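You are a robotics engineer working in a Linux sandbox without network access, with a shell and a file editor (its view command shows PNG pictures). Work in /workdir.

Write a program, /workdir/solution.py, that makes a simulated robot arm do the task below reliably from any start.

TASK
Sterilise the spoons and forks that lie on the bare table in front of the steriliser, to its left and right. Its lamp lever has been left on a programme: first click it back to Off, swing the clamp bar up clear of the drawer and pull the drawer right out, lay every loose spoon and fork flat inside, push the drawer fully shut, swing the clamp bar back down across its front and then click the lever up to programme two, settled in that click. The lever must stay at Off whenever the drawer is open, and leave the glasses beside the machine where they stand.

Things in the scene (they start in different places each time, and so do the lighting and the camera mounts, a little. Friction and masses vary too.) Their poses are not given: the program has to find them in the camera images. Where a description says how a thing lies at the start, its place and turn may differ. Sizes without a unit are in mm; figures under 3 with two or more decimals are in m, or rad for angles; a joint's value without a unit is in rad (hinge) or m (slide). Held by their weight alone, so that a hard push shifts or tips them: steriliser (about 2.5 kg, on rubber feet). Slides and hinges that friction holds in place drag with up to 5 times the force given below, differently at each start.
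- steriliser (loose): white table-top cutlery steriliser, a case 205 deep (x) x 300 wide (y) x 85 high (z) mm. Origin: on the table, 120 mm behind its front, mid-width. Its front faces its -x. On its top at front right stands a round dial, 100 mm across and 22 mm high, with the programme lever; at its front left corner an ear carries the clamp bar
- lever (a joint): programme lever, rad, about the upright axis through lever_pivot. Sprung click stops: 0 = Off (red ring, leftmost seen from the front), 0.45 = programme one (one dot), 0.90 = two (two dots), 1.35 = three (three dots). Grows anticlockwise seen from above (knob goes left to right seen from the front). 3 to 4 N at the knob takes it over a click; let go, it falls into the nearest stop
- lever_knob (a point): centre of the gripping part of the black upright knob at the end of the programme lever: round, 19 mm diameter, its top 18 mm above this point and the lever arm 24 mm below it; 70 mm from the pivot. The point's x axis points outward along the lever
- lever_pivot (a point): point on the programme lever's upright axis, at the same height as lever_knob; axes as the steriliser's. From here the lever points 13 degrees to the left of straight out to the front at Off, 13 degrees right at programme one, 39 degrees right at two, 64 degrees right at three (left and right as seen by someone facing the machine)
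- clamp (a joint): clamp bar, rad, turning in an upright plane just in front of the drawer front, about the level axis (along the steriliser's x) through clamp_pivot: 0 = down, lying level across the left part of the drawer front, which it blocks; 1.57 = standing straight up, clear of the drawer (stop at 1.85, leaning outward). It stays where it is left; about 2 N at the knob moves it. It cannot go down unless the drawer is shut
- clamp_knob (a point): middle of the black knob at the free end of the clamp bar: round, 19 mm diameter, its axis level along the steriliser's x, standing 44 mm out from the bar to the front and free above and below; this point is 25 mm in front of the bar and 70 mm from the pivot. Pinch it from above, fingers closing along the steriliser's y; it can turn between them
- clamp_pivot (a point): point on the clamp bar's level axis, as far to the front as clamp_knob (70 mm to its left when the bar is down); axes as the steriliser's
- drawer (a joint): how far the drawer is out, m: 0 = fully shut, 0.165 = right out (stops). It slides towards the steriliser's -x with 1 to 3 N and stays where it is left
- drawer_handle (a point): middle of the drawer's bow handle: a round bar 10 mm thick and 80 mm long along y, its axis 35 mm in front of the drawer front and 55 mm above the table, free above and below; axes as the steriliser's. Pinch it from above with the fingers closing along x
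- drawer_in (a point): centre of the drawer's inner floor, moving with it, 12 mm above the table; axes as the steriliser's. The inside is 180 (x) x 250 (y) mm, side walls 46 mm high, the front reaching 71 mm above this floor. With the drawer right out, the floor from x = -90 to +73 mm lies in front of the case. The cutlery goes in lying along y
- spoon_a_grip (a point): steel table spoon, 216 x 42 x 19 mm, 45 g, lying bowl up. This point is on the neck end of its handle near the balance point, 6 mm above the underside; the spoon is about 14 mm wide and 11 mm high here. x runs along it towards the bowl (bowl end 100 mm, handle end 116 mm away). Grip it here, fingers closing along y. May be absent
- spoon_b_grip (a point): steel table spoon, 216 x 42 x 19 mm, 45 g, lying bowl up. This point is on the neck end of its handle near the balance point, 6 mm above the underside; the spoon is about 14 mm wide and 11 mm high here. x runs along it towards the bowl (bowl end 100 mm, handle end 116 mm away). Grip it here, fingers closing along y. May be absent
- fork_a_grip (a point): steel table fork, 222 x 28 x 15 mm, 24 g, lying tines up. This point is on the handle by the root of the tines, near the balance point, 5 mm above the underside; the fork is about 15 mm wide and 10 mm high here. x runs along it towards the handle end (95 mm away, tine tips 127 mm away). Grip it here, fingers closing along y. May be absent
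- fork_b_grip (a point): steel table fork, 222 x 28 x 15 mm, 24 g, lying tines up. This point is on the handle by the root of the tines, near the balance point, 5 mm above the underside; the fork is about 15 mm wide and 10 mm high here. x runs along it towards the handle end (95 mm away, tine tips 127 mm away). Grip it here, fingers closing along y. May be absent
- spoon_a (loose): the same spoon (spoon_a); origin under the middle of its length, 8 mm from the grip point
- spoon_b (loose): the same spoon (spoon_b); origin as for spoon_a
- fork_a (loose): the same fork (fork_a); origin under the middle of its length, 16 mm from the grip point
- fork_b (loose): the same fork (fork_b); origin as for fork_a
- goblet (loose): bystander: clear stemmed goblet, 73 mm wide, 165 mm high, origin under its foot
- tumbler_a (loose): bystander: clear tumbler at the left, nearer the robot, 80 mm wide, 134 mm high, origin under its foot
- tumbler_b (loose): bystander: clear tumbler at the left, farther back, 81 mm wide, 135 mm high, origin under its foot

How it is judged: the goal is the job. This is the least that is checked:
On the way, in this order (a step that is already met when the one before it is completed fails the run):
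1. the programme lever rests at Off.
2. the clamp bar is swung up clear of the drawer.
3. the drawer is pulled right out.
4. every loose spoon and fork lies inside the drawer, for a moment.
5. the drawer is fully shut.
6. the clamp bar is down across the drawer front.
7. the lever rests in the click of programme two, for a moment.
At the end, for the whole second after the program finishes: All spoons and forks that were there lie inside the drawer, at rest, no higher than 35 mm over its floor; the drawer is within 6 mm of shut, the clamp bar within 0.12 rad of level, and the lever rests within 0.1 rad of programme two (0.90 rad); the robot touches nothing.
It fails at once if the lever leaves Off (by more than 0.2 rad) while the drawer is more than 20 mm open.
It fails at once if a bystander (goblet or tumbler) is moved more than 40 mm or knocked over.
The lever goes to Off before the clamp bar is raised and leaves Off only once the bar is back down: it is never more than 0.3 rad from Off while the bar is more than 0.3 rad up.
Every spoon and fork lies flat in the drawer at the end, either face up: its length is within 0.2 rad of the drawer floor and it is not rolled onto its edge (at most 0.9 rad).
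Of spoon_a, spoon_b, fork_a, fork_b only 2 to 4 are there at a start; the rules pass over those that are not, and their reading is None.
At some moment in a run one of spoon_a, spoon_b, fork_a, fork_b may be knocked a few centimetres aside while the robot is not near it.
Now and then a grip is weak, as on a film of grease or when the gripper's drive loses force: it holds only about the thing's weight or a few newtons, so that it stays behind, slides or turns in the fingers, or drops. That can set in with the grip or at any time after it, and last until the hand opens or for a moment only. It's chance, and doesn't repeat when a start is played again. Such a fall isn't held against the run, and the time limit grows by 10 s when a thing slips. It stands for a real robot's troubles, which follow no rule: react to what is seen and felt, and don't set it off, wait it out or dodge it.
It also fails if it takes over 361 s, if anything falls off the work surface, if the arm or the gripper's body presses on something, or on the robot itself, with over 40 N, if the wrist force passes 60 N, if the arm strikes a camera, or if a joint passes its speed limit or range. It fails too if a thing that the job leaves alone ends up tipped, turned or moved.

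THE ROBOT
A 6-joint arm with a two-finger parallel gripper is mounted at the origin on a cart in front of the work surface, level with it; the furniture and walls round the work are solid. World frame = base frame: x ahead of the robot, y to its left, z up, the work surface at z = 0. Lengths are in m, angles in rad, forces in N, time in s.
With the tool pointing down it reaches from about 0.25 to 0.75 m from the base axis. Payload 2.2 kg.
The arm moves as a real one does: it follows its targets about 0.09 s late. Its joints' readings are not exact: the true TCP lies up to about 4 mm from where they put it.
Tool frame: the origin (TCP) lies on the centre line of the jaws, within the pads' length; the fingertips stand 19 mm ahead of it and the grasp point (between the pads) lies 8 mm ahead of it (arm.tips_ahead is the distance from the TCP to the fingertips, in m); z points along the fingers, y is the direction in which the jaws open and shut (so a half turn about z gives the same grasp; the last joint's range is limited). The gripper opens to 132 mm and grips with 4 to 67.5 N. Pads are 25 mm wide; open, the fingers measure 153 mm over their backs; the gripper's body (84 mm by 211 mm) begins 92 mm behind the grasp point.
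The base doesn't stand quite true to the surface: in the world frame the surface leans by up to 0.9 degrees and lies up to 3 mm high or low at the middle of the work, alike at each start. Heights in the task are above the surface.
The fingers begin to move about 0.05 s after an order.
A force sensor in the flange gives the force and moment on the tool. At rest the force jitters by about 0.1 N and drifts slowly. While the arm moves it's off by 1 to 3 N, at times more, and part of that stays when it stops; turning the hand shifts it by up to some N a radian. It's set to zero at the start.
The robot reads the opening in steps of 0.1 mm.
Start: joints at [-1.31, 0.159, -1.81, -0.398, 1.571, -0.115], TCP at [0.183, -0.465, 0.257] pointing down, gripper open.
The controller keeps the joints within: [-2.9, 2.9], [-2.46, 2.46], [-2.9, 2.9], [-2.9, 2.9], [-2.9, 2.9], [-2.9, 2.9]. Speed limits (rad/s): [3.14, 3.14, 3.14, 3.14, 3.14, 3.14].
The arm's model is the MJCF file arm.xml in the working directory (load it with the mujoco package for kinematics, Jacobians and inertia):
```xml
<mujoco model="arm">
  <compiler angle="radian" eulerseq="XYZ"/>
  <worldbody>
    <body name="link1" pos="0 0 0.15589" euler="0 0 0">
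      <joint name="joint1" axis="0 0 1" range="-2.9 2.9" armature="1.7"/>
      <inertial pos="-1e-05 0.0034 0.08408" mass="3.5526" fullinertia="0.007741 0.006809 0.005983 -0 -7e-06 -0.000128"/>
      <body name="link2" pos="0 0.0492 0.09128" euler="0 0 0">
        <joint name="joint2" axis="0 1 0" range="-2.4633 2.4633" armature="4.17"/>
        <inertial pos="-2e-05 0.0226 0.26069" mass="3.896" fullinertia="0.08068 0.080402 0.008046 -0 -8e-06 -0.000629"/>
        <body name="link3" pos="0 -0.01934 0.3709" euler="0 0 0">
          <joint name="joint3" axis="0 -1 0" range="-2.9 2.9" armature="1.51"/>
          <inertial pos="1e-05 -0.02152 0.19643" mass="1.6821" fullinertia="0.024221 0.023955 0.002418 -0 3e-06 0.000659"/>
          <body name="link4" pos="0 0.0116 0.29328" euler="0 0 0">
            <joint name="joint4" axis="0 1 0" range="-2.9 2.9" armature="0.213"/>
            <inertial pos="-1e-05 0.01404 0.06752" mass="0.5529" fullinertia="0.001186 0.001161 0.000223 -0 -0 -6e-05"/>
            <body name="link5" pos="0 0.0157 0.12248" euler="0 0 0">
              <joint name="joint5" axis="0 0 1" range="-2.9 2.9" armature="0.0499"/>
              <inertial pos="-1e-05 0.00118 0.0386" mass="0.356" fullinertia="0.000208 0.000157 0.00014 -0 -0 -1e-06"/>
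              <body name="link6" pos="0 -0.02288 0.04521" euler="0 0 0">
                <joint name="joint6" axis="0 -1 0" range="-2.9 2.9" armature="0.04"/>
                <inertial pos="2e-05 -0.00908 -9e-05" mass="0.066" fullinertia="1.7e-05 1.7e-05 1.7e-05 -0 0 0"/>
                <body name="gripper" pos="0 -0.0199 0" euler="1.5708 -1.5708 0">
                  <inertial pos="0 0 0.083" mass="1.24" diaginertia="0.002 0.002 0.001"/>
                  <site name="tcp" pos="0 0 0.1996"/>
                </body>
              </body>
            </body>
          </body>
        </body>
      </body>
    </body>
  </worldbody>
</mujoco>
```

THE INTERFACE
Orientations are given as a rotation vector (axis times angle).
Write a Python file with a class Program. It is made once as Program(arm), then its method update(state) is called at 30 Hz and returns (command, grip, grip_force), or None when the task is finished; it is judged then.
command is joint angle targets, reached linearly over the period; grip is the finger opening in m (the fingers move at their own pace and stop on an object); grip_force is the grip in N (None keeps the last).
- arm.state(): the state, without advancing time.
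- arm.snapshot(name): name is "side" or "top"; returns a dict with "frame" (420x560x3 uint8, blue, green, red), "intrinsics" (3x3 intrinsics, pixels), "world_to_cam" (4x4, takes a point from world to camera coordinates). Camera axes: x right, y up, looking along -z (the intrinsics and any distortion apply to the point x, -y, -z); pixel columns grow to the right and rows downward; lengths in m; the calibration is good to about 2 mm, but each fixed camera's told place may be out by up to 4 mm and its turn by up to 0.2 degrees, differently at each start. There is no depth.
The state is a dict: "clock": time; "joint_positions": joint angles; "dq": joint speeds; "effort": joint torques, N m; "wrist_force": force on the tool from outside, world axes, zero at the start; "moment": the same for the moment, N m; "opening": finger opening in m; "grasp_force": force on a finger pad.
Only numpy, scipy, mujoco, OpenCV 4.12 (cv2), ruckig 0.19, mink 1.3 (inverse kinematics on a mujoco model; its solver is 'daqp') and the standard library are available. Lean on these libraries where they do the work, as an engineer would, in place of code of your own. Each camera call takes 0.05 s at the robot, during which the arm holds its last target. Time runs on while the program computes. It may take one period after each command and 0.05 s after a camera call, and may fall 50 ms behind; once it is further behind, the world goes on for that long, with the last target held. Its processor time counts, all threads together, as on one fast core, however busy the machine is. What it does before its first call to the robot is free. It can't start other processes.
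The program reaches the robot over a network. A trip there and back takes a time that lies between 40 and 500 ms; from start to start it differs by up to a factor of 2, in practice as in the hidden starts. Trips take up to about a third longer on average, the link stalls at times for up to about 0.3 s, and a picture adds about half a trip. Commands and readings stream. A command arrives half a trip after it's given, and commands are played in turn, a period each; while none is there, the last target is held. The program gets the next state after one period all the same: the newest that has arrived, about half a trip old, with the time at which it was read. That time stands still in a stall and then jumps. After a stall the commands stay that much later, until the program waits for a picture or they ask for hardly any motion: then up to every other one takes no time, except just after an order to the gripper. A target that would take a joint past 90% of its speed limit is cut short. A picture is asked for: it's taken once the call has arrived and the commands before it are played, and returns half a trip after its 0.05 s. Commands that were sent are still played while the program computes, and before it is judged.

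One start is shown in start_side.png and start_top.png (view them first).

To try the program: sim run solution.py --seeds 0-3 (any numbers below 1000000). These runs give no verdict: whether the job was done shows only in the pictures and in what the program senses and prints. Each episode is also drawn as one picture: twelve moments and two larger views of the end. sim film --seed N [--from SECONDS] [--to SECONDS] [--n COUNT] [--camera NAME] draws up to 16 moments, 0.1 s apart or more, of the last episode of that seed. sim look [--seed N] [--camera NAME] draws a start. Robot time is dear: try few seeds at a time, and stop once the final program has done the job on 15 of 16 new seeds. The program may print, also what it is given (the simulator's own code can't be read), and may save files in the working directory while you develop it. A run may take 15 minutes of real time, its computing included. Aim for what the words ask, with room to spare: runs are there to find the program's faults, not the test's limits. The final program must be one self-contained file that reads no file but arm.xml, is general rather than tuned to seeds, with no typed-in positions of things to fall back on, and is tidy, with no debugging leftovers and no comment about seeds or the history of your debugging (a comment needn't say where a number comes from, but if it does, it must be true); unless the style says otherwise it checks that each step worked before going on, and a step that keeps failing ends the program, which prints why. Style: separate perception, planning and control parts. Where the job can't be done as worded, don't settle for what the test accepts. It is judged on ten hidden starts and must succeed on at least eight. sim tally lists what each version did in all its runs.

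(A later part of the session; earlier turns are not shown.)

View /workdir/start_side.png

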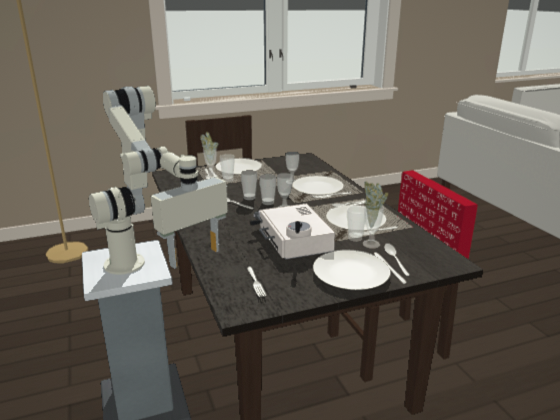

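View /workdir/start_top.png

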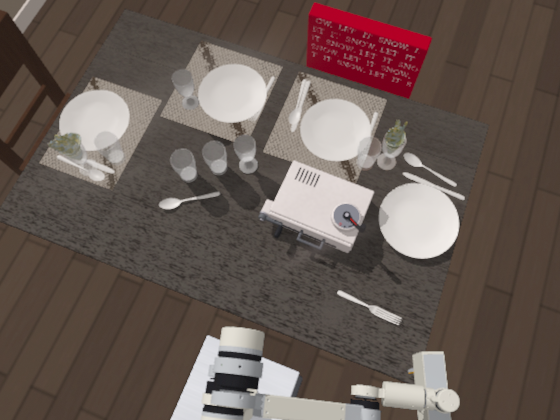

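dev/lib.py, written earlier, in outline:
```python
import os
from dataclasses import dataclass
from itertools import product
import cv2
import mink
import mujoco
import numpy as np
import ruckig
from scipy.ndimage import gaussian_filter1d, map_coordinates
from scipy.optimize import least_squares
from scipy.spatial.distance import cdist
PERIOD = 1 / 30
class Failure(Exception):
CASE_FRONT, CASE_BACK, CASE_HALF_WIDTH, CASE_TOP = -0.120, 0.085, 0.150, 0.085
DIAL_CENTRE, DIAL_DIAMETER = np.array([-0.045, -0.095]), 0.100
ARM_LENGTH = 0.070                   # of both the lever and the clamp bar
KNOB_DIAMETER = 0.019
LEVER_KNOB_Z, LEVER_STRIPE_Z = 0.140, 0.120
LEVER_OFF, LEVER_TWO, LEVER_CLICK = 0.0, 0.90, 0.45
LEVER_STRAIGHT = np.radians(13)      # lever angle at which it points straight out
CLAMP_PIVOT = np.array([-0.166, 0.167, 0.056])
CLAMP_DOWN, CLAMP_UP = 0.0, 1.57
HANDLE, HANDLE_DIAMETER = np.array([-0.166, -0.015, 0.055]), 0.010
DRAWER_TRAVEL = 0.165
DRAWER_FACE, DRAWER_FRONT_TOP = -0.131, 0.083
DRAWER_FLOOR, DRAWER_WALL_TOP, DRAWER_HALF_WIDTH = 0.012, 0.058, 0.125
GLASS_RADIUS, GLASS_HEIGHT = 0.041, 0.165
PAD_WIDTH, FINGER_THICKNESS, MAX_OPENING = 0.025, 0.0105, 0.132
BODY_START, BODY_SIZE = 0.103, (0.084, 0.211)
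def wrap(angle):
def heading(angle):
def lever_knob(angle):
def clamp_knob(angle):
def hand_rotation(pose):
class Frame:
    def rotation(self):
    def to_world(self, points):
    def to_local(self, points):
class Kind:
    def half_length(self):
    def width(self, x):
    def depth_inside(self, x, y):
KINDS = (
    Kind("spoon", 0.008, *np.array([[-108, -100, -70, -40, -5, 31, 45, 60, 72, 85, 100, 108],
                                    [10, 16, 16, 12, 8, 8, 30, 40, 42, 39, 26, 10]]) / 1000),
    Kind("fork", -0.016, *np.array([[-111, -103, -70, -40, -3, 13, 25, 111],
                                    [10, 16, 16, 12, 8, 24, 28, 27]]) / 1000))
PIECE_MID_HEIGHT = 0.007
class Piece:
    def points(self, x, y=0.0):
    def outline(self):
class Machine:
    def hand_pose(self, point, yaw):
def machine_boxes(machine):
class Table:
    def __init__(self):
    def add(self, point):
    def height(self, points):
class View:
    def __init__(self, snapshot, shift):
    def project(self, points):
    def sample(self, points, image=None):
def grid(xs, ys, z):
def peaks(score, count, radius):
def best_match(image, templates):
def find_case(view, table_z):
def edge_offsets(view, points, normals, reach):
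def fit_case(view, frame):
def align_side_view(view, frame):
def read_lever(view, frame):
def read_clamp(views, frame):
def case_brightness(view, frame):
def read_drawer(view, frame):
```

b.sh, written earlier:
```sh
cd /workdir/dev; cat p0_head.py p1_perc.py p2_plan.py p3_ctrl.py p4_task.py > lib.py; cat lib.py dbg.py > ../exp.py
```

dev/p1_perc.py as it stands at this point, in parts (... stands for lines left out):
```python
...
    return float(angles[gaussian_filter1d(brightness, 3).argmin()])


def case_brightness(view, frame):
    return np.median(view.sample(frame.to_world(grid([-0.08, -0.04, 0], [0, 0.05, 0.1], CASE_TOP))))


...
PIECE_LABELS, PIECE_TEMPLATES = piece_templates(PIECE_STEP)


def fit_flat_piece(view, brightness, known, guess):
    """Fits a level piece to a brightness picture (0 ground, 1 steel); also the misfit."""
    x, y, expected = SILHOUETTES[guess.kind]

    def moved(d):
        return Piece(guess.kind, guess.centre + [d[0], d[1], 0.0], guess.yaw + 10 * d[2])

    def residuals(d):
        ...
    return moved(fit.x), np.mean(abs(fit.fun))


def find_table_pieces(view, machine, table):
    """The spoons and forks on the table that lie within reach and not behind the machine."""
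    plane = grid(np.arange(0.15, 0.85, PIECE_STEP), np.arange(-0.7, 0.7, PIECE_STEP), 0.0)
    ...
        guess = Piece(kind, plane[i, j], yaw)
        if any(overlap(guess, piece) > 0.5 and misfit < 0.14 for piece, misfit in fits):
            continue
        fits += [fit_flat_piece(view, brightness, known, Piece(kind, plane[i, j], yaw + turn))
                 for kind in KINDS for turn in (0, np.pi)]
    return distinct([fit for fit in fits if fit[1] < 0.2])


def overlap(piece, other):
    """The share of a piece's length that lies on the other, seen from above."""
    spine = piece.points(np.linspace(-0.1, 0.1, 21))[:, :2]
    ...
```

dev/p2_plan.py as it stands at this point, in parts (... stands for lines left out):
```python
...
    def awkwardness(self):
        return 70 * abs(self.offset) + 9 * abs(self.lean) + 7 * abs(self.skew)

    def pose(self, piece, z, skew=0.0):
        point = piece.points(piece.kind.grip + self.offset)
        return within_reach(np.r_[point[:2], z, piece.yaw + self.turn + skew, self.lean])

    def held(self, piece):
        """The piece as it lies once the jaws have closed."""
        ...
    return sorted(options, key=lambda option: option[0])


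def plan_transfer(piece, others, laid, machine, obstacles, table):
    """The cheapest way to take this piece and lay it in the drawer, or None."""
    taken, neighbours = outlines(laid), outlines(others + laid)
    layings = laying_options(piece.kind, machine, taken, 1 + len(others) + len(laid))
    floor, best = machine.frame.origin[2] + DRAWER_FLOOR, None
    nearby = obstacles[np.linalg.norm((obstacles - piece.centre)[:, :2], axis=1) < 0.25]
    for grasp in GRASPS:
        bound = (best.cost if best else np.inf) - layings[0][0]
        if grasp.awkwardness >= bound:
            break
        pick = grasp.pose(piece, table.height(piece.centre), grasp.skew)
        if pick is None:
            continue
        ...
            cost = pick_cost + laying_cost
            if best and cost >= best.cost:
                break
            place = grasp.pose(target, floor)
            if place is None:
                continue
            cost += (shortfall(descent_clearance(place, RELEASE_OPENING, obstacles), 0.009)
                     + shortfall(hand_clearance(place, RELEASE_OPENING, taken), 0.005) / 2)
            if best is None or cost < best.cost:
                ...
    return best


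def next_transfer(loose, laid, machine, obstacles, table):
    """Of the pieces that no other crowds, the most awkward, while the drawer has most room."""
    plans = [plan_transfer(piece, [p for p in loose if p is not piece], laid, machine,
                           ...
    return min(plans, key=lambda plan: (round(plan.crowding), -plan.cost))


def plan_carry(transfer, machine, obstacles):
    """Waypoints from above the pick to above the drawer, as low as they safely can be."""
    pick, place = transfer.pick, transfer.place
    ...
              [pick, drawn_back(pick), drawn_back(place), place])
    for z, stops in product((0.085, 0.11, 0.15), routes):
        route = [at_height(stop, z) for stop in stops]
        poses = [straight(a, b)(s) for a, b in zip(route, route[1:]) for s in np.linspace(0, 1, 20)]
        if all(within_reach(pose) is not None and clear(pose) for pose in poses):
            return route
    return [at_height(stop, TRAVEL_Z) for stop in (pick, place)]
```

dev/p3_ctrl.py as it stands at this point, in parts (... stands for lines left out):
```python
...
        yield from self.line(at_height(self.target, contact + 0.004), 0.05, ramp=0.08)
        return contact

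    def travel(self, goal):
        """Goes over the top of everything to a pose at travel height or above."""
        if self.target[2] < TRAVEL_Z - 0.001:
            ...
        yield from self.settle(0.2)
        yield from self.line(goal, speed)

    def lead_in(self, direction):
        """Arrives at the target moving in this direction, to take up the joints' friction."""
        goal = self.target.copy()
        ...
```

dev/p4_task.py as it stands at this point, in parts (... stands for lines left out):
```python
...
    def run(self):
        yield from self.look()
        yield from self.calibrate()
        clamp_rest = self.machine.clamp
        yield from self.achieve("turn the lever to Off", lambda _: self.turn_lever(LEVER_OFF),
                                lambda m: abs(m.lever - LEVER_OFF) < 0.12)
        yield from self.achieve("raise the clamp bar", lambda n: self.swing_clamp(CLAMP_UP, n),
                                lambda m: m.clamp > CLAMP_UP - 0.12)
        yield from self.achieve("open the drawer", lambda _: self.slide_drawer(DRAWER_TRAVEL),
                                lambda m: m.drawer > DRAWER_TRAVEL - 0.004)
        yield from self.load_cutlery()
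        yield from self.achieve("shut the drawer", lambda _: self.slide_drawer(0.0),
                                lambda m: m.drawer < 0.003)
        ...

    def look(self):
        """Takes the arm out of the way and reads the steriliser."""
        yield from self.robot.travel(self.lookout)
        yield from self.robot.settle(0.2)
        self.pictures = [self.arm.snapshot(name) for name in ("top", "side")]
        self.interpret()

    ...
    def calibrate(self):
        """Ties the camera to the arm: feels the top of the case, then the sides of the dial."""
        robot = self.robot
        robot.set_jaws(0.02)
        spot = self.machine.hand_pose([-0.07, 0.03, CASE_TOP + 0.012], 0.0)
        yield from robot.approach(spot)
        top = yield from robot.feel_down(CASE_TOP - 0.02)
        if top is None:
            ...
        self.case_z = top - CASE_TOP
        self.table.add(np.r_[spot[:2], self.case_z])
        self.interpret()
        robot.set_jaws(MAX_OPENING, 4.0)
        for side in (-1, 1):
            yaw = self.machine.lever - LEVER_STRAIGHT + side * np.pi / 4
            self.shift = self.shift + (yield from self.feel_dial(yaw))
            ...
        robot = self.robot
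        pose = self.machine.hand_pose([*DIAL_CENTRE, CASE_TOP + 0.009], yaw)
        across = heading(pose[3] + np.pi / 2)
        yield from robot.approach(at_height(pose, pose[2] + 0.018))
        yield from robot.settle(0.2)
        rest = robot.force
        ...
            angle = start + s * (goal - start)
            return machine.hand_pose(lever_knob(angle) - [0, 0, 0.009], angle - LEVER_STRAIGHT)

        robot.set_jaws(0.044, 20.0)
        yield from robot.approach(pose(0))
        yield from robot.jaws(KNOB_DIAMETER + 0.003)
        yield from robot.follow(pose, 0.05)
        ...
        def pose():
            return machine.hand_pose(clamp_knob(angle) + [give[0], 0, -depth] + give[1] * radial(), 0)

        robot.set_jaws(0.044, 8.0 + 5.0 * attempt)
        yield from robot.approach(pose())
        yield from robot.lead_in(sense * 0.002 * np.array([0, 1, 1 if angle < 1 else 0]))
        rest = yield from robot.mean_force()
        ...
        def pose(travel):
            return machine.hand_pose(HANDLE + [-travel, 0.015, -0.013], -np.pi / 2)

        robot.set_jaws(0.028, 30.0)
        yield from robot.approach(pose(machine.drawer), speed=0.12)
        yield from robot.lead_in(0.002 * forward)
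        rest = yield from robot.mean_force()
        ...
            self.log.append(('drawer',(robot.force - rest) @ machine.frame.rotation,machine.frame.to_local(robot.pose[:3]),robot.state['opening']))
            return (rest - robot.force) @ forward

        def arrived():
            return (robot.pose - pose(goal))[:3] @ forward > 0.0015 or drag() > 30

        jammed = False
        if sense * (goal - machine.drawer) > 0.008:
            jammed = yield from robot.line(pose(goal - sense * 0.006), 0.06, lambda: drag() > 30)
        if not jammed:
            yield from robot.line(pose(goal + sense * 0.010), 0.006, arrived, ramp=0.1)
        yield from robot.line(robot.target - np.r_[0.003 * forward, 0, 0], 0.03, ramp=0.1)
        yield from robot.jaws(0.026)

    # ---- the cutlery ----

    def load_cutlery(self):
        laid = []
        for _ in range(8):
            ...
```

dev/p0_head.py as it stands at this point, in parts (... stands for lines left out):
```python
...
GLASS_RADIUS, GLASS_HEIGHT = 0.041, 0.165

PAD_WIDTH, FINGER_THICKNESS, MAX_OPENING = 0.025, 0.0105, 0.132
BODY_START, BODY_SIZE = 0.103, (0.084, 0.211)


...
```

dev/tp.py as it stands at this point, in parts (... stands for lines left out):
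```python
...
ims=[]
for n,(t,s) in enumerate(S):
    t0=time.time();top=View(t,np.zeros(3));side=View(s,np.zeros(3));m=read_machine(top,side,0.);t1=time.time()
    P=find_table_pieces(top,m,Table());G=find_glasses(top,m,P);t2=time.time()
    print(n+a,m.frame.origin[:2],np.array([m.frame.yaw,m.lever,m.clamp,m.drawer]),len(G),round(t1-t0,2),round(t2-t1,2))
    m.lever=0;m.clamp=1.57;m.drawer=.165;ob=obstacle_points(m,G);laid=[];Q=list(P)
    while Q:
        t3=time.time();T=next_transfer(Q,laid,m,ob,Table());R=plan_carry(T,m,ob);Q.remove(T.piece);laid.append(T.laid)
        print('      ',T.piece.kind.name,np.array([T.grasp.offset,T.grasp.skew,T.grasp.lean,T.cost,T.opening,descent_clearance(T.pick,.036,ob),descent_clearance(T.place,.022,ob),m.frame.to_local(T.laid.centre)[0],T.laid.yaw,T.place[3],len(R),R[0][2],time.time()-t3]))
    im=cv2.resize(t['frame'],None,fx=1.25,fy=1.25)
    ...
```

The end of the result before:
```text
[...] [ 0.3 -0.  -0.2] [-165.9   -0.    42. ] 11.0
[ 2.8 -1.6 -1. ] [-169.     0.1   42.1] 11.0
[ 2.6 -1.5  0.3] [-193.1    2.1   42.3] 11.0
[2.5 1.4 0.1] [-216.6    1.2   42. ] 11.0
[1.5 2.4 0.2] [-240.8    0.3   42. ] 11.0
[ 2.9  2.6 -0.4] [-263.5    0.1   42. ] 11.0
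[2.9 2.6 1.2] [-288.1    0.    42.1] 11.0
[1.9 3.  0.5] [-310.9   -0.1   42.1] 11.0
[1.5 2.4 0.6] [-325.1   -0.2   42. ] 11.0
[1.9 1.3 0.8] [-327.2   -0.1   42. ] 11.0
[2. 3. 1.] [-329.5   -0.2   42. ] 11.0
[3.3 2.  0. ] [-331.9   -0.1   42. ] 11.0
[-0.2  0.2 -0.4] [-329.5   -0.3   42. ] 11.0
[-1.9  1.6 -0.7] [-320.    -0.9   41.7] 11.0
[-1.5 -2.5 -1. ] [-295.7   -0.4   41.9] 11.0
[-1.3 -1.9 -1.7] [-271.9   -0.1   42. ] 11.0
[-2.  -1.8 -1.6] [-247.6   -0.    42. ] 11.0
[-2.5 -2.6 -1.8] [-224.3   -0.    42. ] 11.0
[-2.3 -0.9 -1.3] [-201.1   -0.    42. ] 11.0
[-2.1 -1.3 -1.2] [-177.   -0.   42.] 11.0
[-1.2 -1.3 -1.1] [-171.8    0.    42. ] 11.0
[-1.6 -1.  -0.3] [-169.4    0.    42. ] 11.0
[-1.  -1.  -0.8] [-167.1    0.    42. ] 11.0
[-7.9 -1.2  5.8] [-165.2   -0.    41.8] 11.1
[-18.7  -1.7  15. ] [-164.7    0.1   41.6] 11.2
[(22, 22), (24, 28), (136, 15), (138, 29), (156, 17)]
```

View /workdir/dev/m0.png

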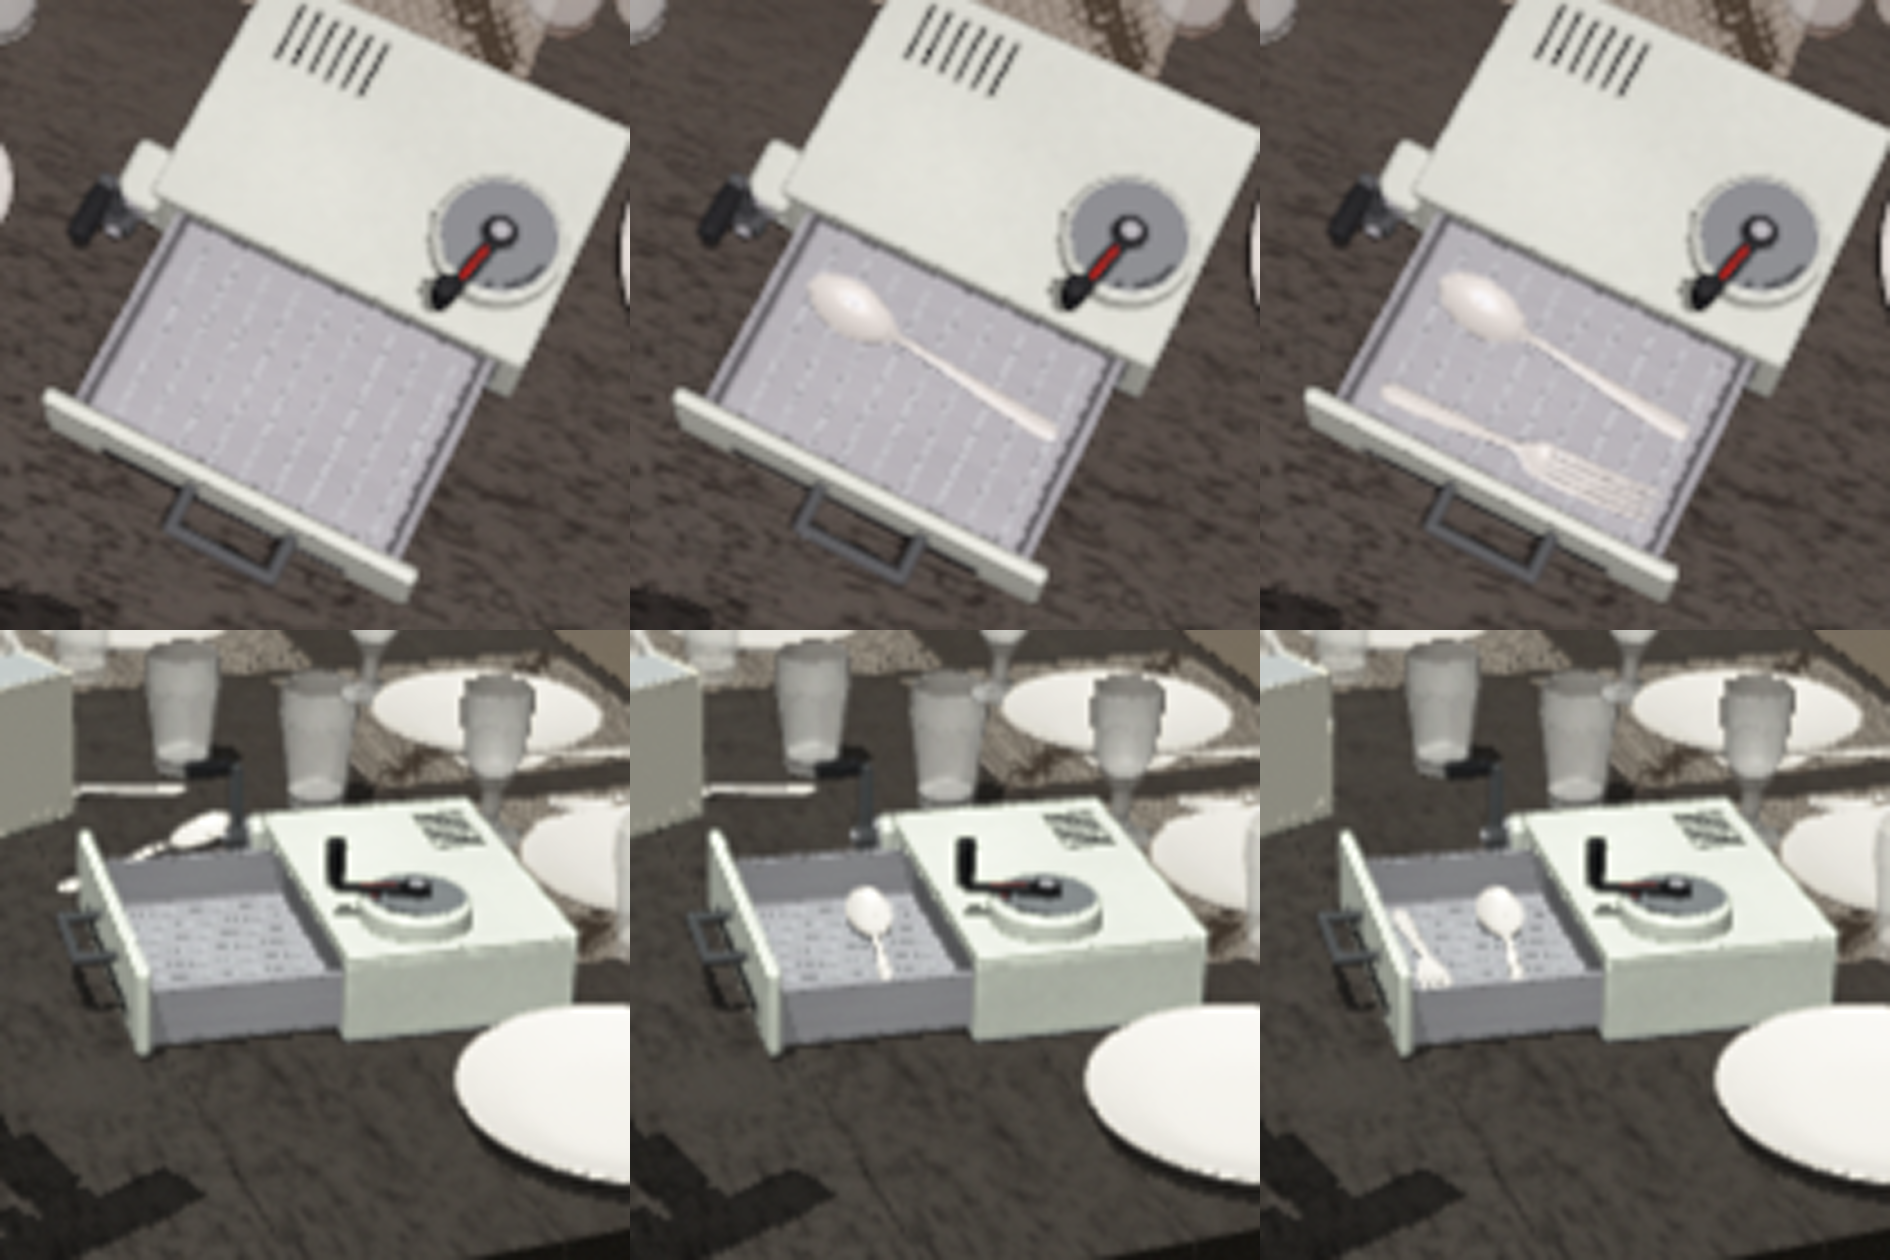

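```bash
cd /workdir/dev; python - <<'E'
s=open('p1_perc.py').read()
s=s.replace("fit_flat_piece","fit_piece").replace('''"""Fits a level piece to a brightness''','''"""Slides and turns a piece to fit a brightness''').replace("guess.yaw + 10 * d[2])","guess.yaw + 10 * d[2],\n                     guess.slope)")
s=s.replace('''brightness picture (0 ground, 1 steel); also the misfit."""''','''brightness picture; also returns the misfit."""''')
a=s.index('def find_table_pieces');b=s.index('def overlap')
s=s[:a]+'''def steel_brightness(view, machine, empty, ground):
    """A picture that is 0 on the background and 1 on steel, and where that can be told.

    On the steriliser the background is `empty`, a (view, machine) with nothing loaded yet.
    """
    def drawer_corners(state):
        corners = np.array([[0, -0.1, 0.04], [0, 0.1, 0.04], [-0.3, 0, 0.04]])
        return view.project(state.frame.to_world(corners - [state.drawer, 0, 0])).astype(np.float32)

    red, before = view.colour[..., 2], empty[0].colour[..., 2]
    now, then = drawer_corners(machine), drawer_corners(empty[1])
    if abs(now - then).max() > 0.5:
        before = cv2.warpAffine(before, cv2.getAffineTransform(then, now), red.shape[::-1])
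    steel = case_brightness(view, machine.frame, red)
    on_machine = machine_mask(view, machine)
    margin = 0.3 * np.hypot(*np.gradient(before))
    brightness = np.where(on_machine, (red - before - margin) / (0.16 * before + 1),
                          (red - ground) / (steel - ground))
    known = (~on_machine | (before < 0.93 * steel)).astype(np.float32)
    return np.clip(brightness, 0, 1) * known, known


def rest_on_support(view, machine, level):
    """The lowest pose with the look of this level piece that passes through nothing.

    That tells a piece on the table from one in the drawer or one leaning on its wall.
    """
    half = level.kind.half_length
    stations = np.arange(-half + 0.006, half - 0.005, 0.003)
    lifts = np.array(list(product(np.arange(0, 0.125, 0.004), repeat=2)))
    lift = lifts @ np.array([half - stations, half + stations]) / (2 * half)
    rays = level.points(stations) - view.eye
    spines = level.points(stations) + lift[..., None] * rays / rays[:, 2:]
    xy = machine.frame.to_local(spines)[..., :2]
    free = np.ones(len(lifts), bool)
    for low, high in machine_boxes(machine):
        if low[2] == 0:
            over = ((xy > low[:2]) & (xy < high[:2])).all(axis=-1)
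            free &= ~(over & (lift < high[2] - 0.001)).any(axis=1)
    spine = spines[np.where(free, lift[:, abs(stations - level.kind.grip).argmin()], 1).argmin()]
    run = spine[-1] - spine[0]
    return Piece(level.kind, spine[abs(stations).argmin()], np.arctan2(run[1], run[0]),
                 np.arctan2(run[2], np.hypot(*run[:2])))


def find_pieces(view, machine, empty, table):
    """The spoons and forks that lie within reach and not behind the steriliser."""
    plane = grid(np.arange(0.15, 0.85, PIECE_STEP), np.arange(-0.7, 0.7, PIECE_STEP), 0.0)
    plane[..., 2] = table.height(plane) + PIECE_MID_HEIGHT
    radius = np.linalg.norm(plane[..., :2], axis=-1)
    region = (radius > 0.24) & (radius < 0.8) & (machine.frame.to_local(plane)[..., 0] < CASE_BACK)
    ground = np.percentile(view.sample(plane[region], view.colour[..., 2]), 40)
    brightness, known = steel_brightness(view, machine, empty, ground)
    broad = cv2.morphologyEx(brightness, cv2.MORPH_OPEN, np.ones((17, 17), np.uint8))
    score, which = best_match(view.sample(plane, brightness - broad), PIECE_TEMPLATES)
    fits = []
    for i, j in peaks(score * region, 16, 5):
        if score[i, j] < 0.35:
            break
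        kind, yaw = PIECE_LABELS[which[i, j]]
        guess = Piece(kind, plane[i, j], yaw)
        if any(overlap(guess, piece) > 0.5 and misfit < 0.15 for piece, misfit in fits):
            continue
        fits += [fit_piece(view, brightness, known, Piece(kind, plane[i, j], yaw + turn))
                 for kind in KINDS for turn in (0, np.pi)]
    return [fit_piece(view, brightness, known, rest_on_support(view, machine, piece))[0]
            for piece in distinct([fit for fit in fits if fit[1] < 0.24])]


def over_drawer(machine, points):
    x, y, _ = machine.frame.to_local(points).T
    return bool(np.all((abs(y) < DRAWER_HALF_WIDTH + 0.002) & (x < CASE_FRONT + 0.02)
                       & (x > DRAWER_FACE - machine.drawer + 0.008)))


def is_stowed(piece, machine):
    """Whether a piece lies flat on the drawer's floor."""
    ends = piece.points(np.array([-1, 1]) * (piece.kind.half_length - 0.004))
    return over_drawer(machine, ends) and machine.frame.to_local(ends)[:, 2].max() < 0.035


'''+s[b:]
s=s.replace('''def case_brightness(view, frame):
    return np.median(view.sample(frame.to_world(grid([-0.08, -0.04, 0], [0, 0.05, 0.1], CASE_TOP))))''','''def case_brightness(view, frame, image=None):
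    spots = grid([-0.08, -0.04, 0.0], [0.0, 0.05, 0.1], CASE_TOP)
    return np.median(view.sample(frame.to_world(spots), image))''')
open('p1_perc.py','w').write(s)

s=open('p2_plan.py').read()
s=s.replace('''    def pose(self, piece, z, skew=0.0):
        point = piece.points(piece.kind.grip + self.offset)
        return within_reach(np.r_[point[:2], z, piece.yaw + self.turn + skew, self.lean])
''','''    def pose(self, piece, skew=0.0):
        """The hand with its fingertips level with the piece's underside."""
        tips = piece.points(piece.kind.grip + self.offset) - [0, 0, PIECE_MID_HEIGHT]
        return within_reach(np.r_[tips, piece.yaw + self.turn + skew,
                                  self.lean - piece.slope * np.cos(self.turn)])
''')
s=s.replace("grasp.pose(piece, table.height(piece.centre), grasp.skew)","grasp.pose(piece, grasp.skew)").replace("grasp.pose(target, floor)","grasp.pose(target)")
s=s.replace("    floor, best = machine.frame.origin[2] + DRAWER_FLOOR, None\n","    best = None\n").replace("obstacles, table)","obstacles)")
s=s.replace('''laid, machine,
                           obstacles) for piece in loose]''','''laid, machine, obstacles)
             for piece in loose]''')
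s=s.replace('''    return [at_height(stop, TRAVEL_Z) for stop in (pick, place)]''','''    return [at_height(stop, TRAVEL_Z) for stop in routes[-1 if reachable(routes[-1]) else 0]]''')
s=s.replace('''        poses = [straight(a, b)(s) for a, b in zip(route, route[1:]) for s in np.linspace(0, 1, 20)]
        if all(within_reach(pose) is not None and clear(pose) for pose in poses):''','''        if reachable(route) and all(clear(pose) for pose in poses_along(route)):''')
s=s.replace('''def plan_carry''','''def poses_along(route):
    return [straight(a, b)(s) for a, b in zip(route, route[1:]) for s in np.linspace(0, 1, 20)]


def reachable(route):
    return all(abs(pose[3] - np.arctan2(pose[1], pose[0])) < WRIST_RANGE + 0.1
               and np.hypot(*pose[:2]) > 0.27 for pose in poses_along(route))


def plan_carry''')
open('p2_plan.py','w').write(s)

s=open('p3_ctrl.py').read()
a=s.index("    def travel");b=s.index("    def lead_in")
s=s[:a]+'''    def travel(self, goal, opening, force):
        """Rises clear, sets the jaws, and goes over the top of everything to above the goal."""
        if self.target[2] < TRAVEL_Z - 0.001:
            yield from self.rise_to(TRAVEL_Z)
        self.set_jaws(opening, force)
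        yield from self.follow(sweep(self.target, at_height(goal, max(goal[2], TRAVEL_Z))), 0.55)
        yield from self.settle(0.2)

    def approach(self, goal, opening, force, speed=0.15):
        yield from self.travel(goal, opening, force)
        yield from self.line(goal, speed)

'''+s[b:]
open('p3_ctrl.py','w').write(s)

s=open('p4_task.py').read()
s=s.replace('''travel(self.lookout)
        yield from self.robot.settle(0.2)
''','''travel(self.lookout, 0.04, 20.0)
''')
s=s.replace("        robot.set_jaws(0.02)\n","").replace("robot.approach(spot)","robot.approach(spot, 0.02, 20.0)").replace("        robot.set_jaws(MAX_OPENING, 4.0)\n","").replace("pose[2] + 0.018))","pose[2] + 0.018), MAX_OPENING, 4.0)")
s=s.replace("        robot.set_jaws(0.044, 20.0)\n","").replace("approach(pose(0))","approach(pose(0), 0.044, 20.0)")
s=s.replace("        robot.set_jaws(0.044, 8.0 + 5.0 * attempt)\n","").replace("approach(pose())","approach(pose(), 0.044, 8.0 + 5.0 * attempt)")
s=s.replace("        robot.set_jaws(0.028, 30.0)\n","").replace("speed=0.12)","0.028, 30.0, speed=0.12)")
a=s.index("        def arrived");b=s.index("        yield from robot.line(robot.target - np.r_[0.003")
s=s[:a]+'''        jammed = False
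        if sense * (goal - machine.drawer) > 0.008:
            jammed = yield from robot.line(pose(goal - sense * 0.006), 0.06, lambda: drag() > 22)
        if not jammed:
            limit = max(drag(), 3.0) + 8
            yield from robot.line(
                pose(goal + sense * 0.010), 0.005, ramp=0.1,
                stop=lambda: (robot.pose - pose(goal))[:3] @ forward > 0 or drag() > limit)
'''+s[b:]
a=s.index("    def load_cutlery")
s=s[:a]+'''    def load_cutlery(self, count):
        """Moves pieces into the drawer until all `count` lie in it, wherever they have got to."""
        empty = (self.top, self.machine)
        delivered = 0
        for _ in range(count + 6):
            pieces = find_pieces(self.top, self.machine, empty, self.table)
            laid = [piece for piece in pieces if is_stowed(piece, self.machine)]
            loose = [piece for piece in pieces if piece not in laid]
            print('  laid',[(p.kind.name,self.machine.frame.to_local(p.centre),round(float(wrap(2*(p.yaw-self.machine.frame.yaw)-np.pi)/2),2)) for p in laid],'loose',[(p.kind.name,self.machine.frame.to_local(p.centre),round(float(p.slope),2)) for p in loose])
            delivered = min(delivered, count - len(loose))
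            if not loose:
                if max(delivered, len(laid)) < count:
                    raise Failure("a piece of cutlery has gone out of sight")
                return
            obstacles = obstacle_points(self.machine, find_glasses(self.top, self.machine, pieces))
            transfer = next_transfer(loose, laid, self.machine, obstacles)
            route = plan_carry(transfer, self.machine, obstacles)
            print(transfer.piece.kind.name,transfer.grasp,round(transfer.cost,1),transfer.opening,self.machine.frame.to_local(transfer.laid.centre),len(route),route[0][2])
            if (yield from self.pick(transfer)):
                delivered += yield from self.lay(transfer, route)
            yield from self.look()
        raise Failure("the cutlery keeps missing the drawer")

    def pick(self, transfer):
        """Feels for the surface either side of the piece, then pinches it just above that."""
        robot = self.robot
        corner = PAD_WIDTH / 2 * abs(np.sin(transfer.pick[4]))
        expected = transfer.pick[2] + corner
        yield from robot.approach(at_height(transfer.pick, expected + 0.022), transfer.opening,
                                  30.0, speed=0.25)
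        contact = yield from robot.feel_down(expected - 0.02)
        print(' contact',contact,expected)
        if contact is not None:
            if contact > expected + 0.007:
                print("A finger came down on something beside the piece.")
                return False
            if transfer.pick[2] < self.table.height(transfer.pick) + 0.002:
                self.table.add(np.r_[transfer.pick[:2], contact - corner])
            yield from robot.settle(0.2)
            yield from robot.line(at_height(transfer.pick, contact + 0.0012), 0.01, ramp=0.1)
            yield from robot.settle()
        held = yield from robot.jaws(0.0)
        print(' held',held,robot.pose-robot.target)
        if held < EMPTY_JAWS:
            print(f"The jaws closed without the {transfer.piece.kind.name}.")
            yield from robot.jaws(0.02)
        return held >= EMPTY_JAWS

    def lay(self, transfer, route):
        """Carries the piece over and sets it down; True if it left the hand over the drawer."""
        robot = self.robot
        floor = transfer.place[2] + PAD_WIDTH / 2 * abs(np.sin(transfer.place[4]))

        def lost():
            return robot.state["opening"] < EMPTY_JAWS

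        for pose in route:
            if (yield from robot.line(pose, 0.25, lost)):
                print(f"The {transfer.piece.kind.name} slipped out of the fingers.")
                return over_drawer(self.machine, robot.pose[:3])
        yield from robot.settle(0.2)
        rest = robot.force
        blocked = yield from robot.line(at_height(transfer.place, floor + 0.022), 0.1,
                                        lambda: robot.force[2] - rest[2] > 12)
        if not blocked:
            contact = yield from robot.feel_down(floor - 0.008, threshold=4.0)
            print(' floor',contact,floor,robot.state['opening'],robot.pose-robot.target)
        yield from robot.jaws(RELEASE_OPENING)
        return True
'''
s=s.replace('''        clamp_rest = self.machine.clamp
''','''        clamp_rest = self.machine.clamp
        count = len(find_pieces(self.top, self.machine, (self.top, self.machine), self.table))
        if count == 0:
            raise Failure("there is no loose cutlery in sight")
''').replace("self.load_cutlery()","self.load_cutlery(count)")
open('p4_task.py','w').write(s)
s=open('p0_head.py').read()
s=s.replace("BODY_START, BODY","EMPTY_JAWS = 0.003                   # an opening below this holds nothing\nBODY_START, BODY")
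open('p0_head.py','w').write(s)
s=open('tp.py').read()
s=s.replace("find_table_pieces(top,m,Table())","find_pieces(top,m,(top,m),Table())").replace("ob,Table())","ob)").replace("        print('      '","        if T.cost>5: print('      '")
open('tp.py','w').write(s)
E
cat > tr.py <<'E'
from lib import *
import lib,pickle,time,sys
np.set_printoptions(precision=3,suppress=True,linewidth=200)
od=lib.distinct
def dd(f):
    r=od(f);print('   misfit',[(p.kind.name,round(float(e),2)) for p,e in f if p in r]);return r
lib.distinct=dd
ims=[]
for n in sys.argv[1:]:
  L,P,F=pickle.load(open(f'r{n}.pkl','rb'));empty=None
  for pics,sh,cz,pl,t in P:
    top,side=(View(p,sh) for p in pics);m=read_machine(top,side,cz);T=Table();T.plane=pl
    if m.drawer<.1: continue
    if empty is None: empty=(top,m);continue
    t0=time.time();Q=find_pieces(top,m,empty,T)
    print(n,round(t),round(time.time()-t0,1),[(p.kind.name,m.frame.to_local(p.centre),round(float(wrap(2*(p.yaw-m.frame.yaw)-np.pi)/2),2),round(float(p.slope),2),bool(is_stowed(p,m))) for p in Q])
    c=top.project(m.frame.to_world([-.2,0,0])).astype(int)-65
    crop=lambda a:cv2.resize(a[c[1]:c[1]+130,c[0]:c[0]+130],None,fx=2.5,fy=2.5,interpolation=cv2.INTER_CUBIC)
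    im=crop(pics[0]['frame']);b,k=steel_brightness(top,m,empty,80.)
    b=crop(np.dstack([b*255,b*255,b*255+(1-k)*90]).astype(np.uint8))
    for p in Q:
        for q in (top.project(p.outline())-c+.5)*2.5-.5: cv2.circle(b,tuple(q.round().astype(int)),0,(0,200,0) if is_stowed(p,m) else (255,0,0),-1)
    ims.append(np.hstack([im,b]))
while len(ims)%3: ims.append(ims[0]*0)
cv2.imwrite('m0.png',np.vstack([np.hstack(ims[i:i+3]) for i in range(0,len(ims),3)]))
E
sh b.sh; python tp.py 0 16 | sed 's/np.float64//g' | cut -c1-150; python tr.py 0; cd ..; sim run exp.py --seeds 9; cd dev; python tr.py 0 1
```

View /workdir/dev/m0.png

```text
   misfit [('spoon', (0.07)), ('spoon', (0.07))]0 [ 0.639 -0.007] [ 0.014  0.9   -0.02   0.001] 14 0.19 2.77
   misfit [('fork', (0.12)), ('spoon', (0.08)), ('fork', (0.12))]1 [ 0.675 -0.004] [ 0.098  0.893 -0.07   0.001] 13 0.1 1.85
   misfit [('spoon', (0.06)), ('fork', (0.11)), ('spoon', (0.08)), ('fork', (0.11))]2 [0.746 0.087] [-0.094  0.468 -0.04   0.   ] 11 0.09 1.49
   misfit [('spoon', (0.07)), ('fork', (0.1)), ('fork', (0.13))]3 [ 0.743 -0.045] [-0.018  0.894 -0.04  -0.   ] 14 0.07 2.68
   misfit [('spoon', (0.06)), ('fork', (0.09)), ('fork', (0.11))]4 [0.701 0.08 ] [-0.058  0.429 -0.03  -0.001] 14 0.1 1.36
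   misfit [('fork', (0.1)), ('fork', (0.11))]5 [0.663 0.101] [-0.052  0.423 -0.07   0.001] 13 0.17 2.33
   misfit [('spoon', (0.06)), ('fork', (0.11))]6 [0.68  0.104] [-0.027  1.359 -0.05   0.001] 9 0.1 1.48
   misfit [('spoon', (0.07)), ('fork', (0.09)), ('fork', (0.11))]7 [0.675 0.064] [-0.089  0.887 -0.06   0.001] 11 0.08 1.16
       spoon [ 0.012 -0.4   -0.2    7.076  0.052  0.014  0.02  -0.203  1.482 -1.66   4.     0.195  0.563]
   misfit [('spoon', (0.06)), ('fork', (0.11))]8 [ 0.724 -0.026] [-0.064  0.433 -0.04   0.   ] 10 0.08 3.34
       fork [ 0.    -0.4    0.4    7.785  0.052  0.022  0.008 -0.243  1.507  1.507  4.     0.195  0.582]
   misfit [('spoon', (0.06)), ('fork', (0.09)), ('spoon', (0.06)), ('fork', (0.1))]9 [0.703 0.044] [-0.094  1.341 -0.07   0.   ] 10 0.15 2.19
   misfit [('spoon', (0.07)), ('spoon', (0.06)), ('fork', (0.11))]10 [0.703 0.041] [-0.083  0.898 -0.04  -0.   ] 10 0.16 2.27
   misfit [('fork', (0.13)), ('spoon', (0.12))]11 [0.686 0.018] [-0.044  1.34  -0.1   -0.001] 14 0.16 3.22
   misfit [('fork', (0.09)), ('spoon', (0.1)), ('fork', (0.11))]12 [0.728 0.057] [-0.013  0.897 -0.05   0.   ] 9 0.07 2.51
   misfit [('spoon', (0.06)), ('fork', (0.08))]13 [0.673 0.063] [ 0.094  0.44  -0.07   0.   ] 10 0.15 2.38
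   misfit [('spoon', (0.07)), ('fork', (0.11))]14 [ 0.713 -0.017] [-0.032  1.369 -0.04  -0.   ] 12 0.15 3.35
       spoon [ 0.012  0.2    0.4    8.764  0.044  0.013  0.007 -0.163  1.539  1.539  4.     0.195  0.685]
   misfit [('spoon', (0.05)), ('spoon', (0.07)), ('fork', (0.11)), ('fork', (0.11))]15 [0.682 0.018] [ 0.015  0.901 -0.08   0.001] 10 0.16 2.2
   misfit [('spoon', (0.07)), ('fork', (0.11))]16 [ 0.712 -0.017] [-0.037 -0.05  -0.03  -0.001] 13 0.1 1.67
       spoon [ 0.012  0.2    0.4    8.819  0.044  0.013  0.007 -0.163  1.534  1.534  4.     0.195  0.405]
   misfit [('spoon', (0.07)), ('fork', (0.11))]17 [0.701 0.008] [-0.104 -0.041  0.96  -0.001] 13 0.09 2.27
       spoon [-0.07   0.     0.    24.734  0.036  0.001  0.021 -0.163 -1.675 -1.675  3.     0.11   0.457]
   misfit [('fork', 0.11), ('spoon', 0.08)]
0 101 2.0 [('spoon', array([-0.165,  0.003,  0.019]), -0.13, 0.0, True), ('fork', array([-0.243,  0.416,  0.007]), 1.54, 0.0, False)]
   misfit [('spoon', 0.08), ('fork', 0.14)]
0 126 1.6 [('spoon', array([-0.164,  0.002,  0.019]), -0.13, 0.0, True), ('fork', array([-0.243,  0.004,  0.019]), 0.04, 0.0, True)]
seed 9: ran (251.38 s, 4.62 s of it while the program computed)
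  peaks (forces smoothed over 0.04 s; joint_speed as a share of its limit): {'wrist_N': 23.22, 'joint_speed': 0.56}
  printed:
    t=0.3 [0.7026 0.0438 0.    ] [-0.0939  1.341  -0.06    0.    ] [0. 0.]
    t=8.4 [ 0.7039  0.0441 -0.0029] [-0.0945  1.3398 -0.06    0.0005] [0. 0.]
    t=15.5 [ 0.7033  0.0463 -0.0029] [-0.0942  1.3387 -0.06    0.0005] [-0.0005  0.0022]
    t=22.9 [ 0.6965  0.0447 -0.0029] [-0.0945  1.3402 -0.06    0.0005] [-0.0074  0.0006]
    t=33.3 [ 0.6965  0.0447 -0.0029] [-0.0947 -0.0279 -0.06    0.    ] [-0.0074  0.0006]
    t=51.8 [ 0.6968  0.0447 -0.0029] [-0.096  -0.0301  1.63    0.    ] [-0.0074  0.0006]
    t=67.2 [ 0.6968  0.0447 -0.0029] [-0.096  -0.0276  1.63    0.164 ] [-0.0074  0.0006]
      laid [] loose [('spoon', array([-0.2594, -0.3524,  0.007 ]), 0.0), ('spoon', array([-0.1623, -0.4486,  0.007 ]), 0.0), ('fork', array([-0.3812,  0.2915,  0.007 ]), 0.0), ('fork', array([-0.3413,  0.2761,  0.007 ]), 0.0)]
    spoon Grasp(offset=0, turn=0.0, lean=0.0, skew=0.0) 0.3 0.036 [-0.153 -0.     0.019] 2 0.11
     contact 0.00041713566086914317 -0.0028791890125613303
     held 0.006848 [-0.0001  0.0002 -0.0001  0.0002  0.0001]
     floor 0.010817630574159923 0.009120810987438669 0.006848 [ 0.0007 -0.0004 -0.0041 -0.0007 -0.0002]
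    t=98.4 [ 0.6968  0.0447 -0.0029] [-0.0961 -0.0278  1.63    0.164 ] [-0.0074  0.0006]
      laid [] loose [('spoon', array([-0.1632, -0.4481,  0.0106]), 0.0), ('fork', array([-0.3812,  0.2917,  0.0064]), 0.0), ('fork', array([-0.3412,  0.2763,  0.0064]), 0.0)]
    spoon Grasp(offset=0, turn=0.0, lean=0.0, skew=0.0) 0.3 0.036 [-0.162  0.     0.019] 4 0.11
     contact 0.0003978006266699592 0.0006883480031599542
     held 0.007062 [-0.0001  0.0002 -0.0001  0.      0.0003]
     floor 0.01939152923941582 0.009120810987438669 0.006741 [ 0.0008  0.     -0.0041  0.     -0.0004]
    t=128.0 [ 0.6968  0.0447 -0.0029] [-0.096  -0.0283  1.63    0.164 ] [-0.0074  0.0006]
      laid [] loose [('fork', array([-0.3811,  0.2916,  0.007 ]), 0.0), ('fork', array([-0.3412,  0.2762,  0.0069]), 0.0)]
    fork Grasp(offset=0, turn=3.141592653589793, lean=0.0, skew=0.0) 2.0 0.026 [-0.162  0.     0.019] 3 0.11
     contact -0.0018628608377396182 -0.002998710554315543
     held 0.007383 [-0.     -0.0001 -0.     -0.0001  0.0001]
    The fork slipped out of the fingers.
    t=147.2 [ 0.6968  0.0447 -0.0029] [-0.0959 -0.0278  1.62    0.164 ] [-0.0074  0.0006]
      laid [] loose [('fork', array([-0.3812,  0.2913,  0.0082]), 0.0), ('fork', array([-0.3375,  0.2661,  0.008 ]), 0.0)]
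    fork Grasp(offset=0, turn=0.0, lean=0.0, skew=0.0) 0.3 0.036 [-0.162  0.     0.019] 3 0.11
     contact -0.0015526286515670819 -0.0016470693185097005
     held 0.006955 [-0.0002 -0.     -0.0001  0.0002  0.0003]
     floor 0.023091796081863715 0.009120810987438669 0.006955 [ 0.0007 -0.0001 -0.0041 -0.0007  0.0011]
    t=177.0 [ 0.6968  0.0447 -0.0029] [-0.0961 -0.0273  1.62    0.164 ] [-0.0074  0.0006]
      laid [] loose [('fork', array([-0.3376,  0.2661,  0.008 ]), 0.0)]
    fork Grasp(offset=0, turn=3.141592653589793, lean=0.0, skew=0.0) 0.5 0.036 [-0.242 -0.     0.019] 2 0.11
     contact -0.0018019957268837587 -0.0018512105467261139
     held 0.007704 [-0.0003 -0.     -0.0001  0.0002  0.0005]
     floor 0.010996996688241022 0.009120810987438669 0.007704 [ 0.0013 -0.0002 -0.0045 -0.0006 -0.0005]
    t=203.9 [ 0.6968  0.0447 -0.0029] [-0.096  -0.0292  1.63    0.164 ] [-0.0074  0.0006]
      laid [] loose []
    t=219.5 [ 0.6968  0.0447 -0.0029] [-0.0961 -0.0299  1.63    0.    ] [-0.0074  0.0006]
    t=239.7 [ 0.6969  0.0447 -0.0029] [-0.0961 -0.0293 -0.07    0.    ] [-0.0074  0.0006]
    t=249.5 [ 0.6968  0.0447 -0.0029] [-0.0961  0.8782 -0.07    0.0005] [-0.0074  0.0006]
    Done: the cutlery is loaded and programme two is selected.
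    saved 1
seed 9 drawn, picture: /workdir/pics/film_21_9.png
1 run
   misfit [('fork', 0.11), ('spoon', 0.08)]
0 101 3.2 [('spoon', array([-0.165,  0.003,  0.019]), -0.13, 0.0, True), ('fork', array([-0.243,  0.416,  0.007]), 1.54, 0.0, False)]
   misfit [('spoon', 0.08), ('fork', 0.14)]
0 126 2.4 [('spoon', array([-0.164,  0.002,  0.019]), -0.13, 0.0, True), ('fork', array([-0.243,  0.004,  0.019]), 0.04, 0.0, True)]
   misfit [('spoon', 0.06), ('fork', 0.12), ('fork', 0.14)]
1 98 1.6 [('spoon', array([-0.163, -0.448,  0.011]), -0.06, 0.0, False), ('fork', array([-0.381,  0.292,  0.006]), -0.68, 0.0, False), ('fork', array([-0.341,  0.276,  0.006]), -0.99, 0.0, False)]
   misfit [('fork', 0.12), ('fork', 0.14)]
1 128 0.9 [('fork', array([-0.381,  0.292,  0.007]), -0.68, 0.0, False), ('fork', array([-0.341,  0.276,  0.007]), -0.99, 0.0, False)]
   misfit [('fork', 0.09), ('fork', 0.1)]
1 147 1.5 [('fork', array([-0.381,  0.291,  0.008]), -0.68, 0.0, False), ('fork', array([-0.338,  0.266,  0.008]), -0.61, 0.0, False)]
   misfit [('fork', 0.1)]
1 177 1.8 [('fork', array([-0.338,  0.266,  0.008]), -0.61, 0.0, False)]
   misfit []
1 204 2.4 []
```

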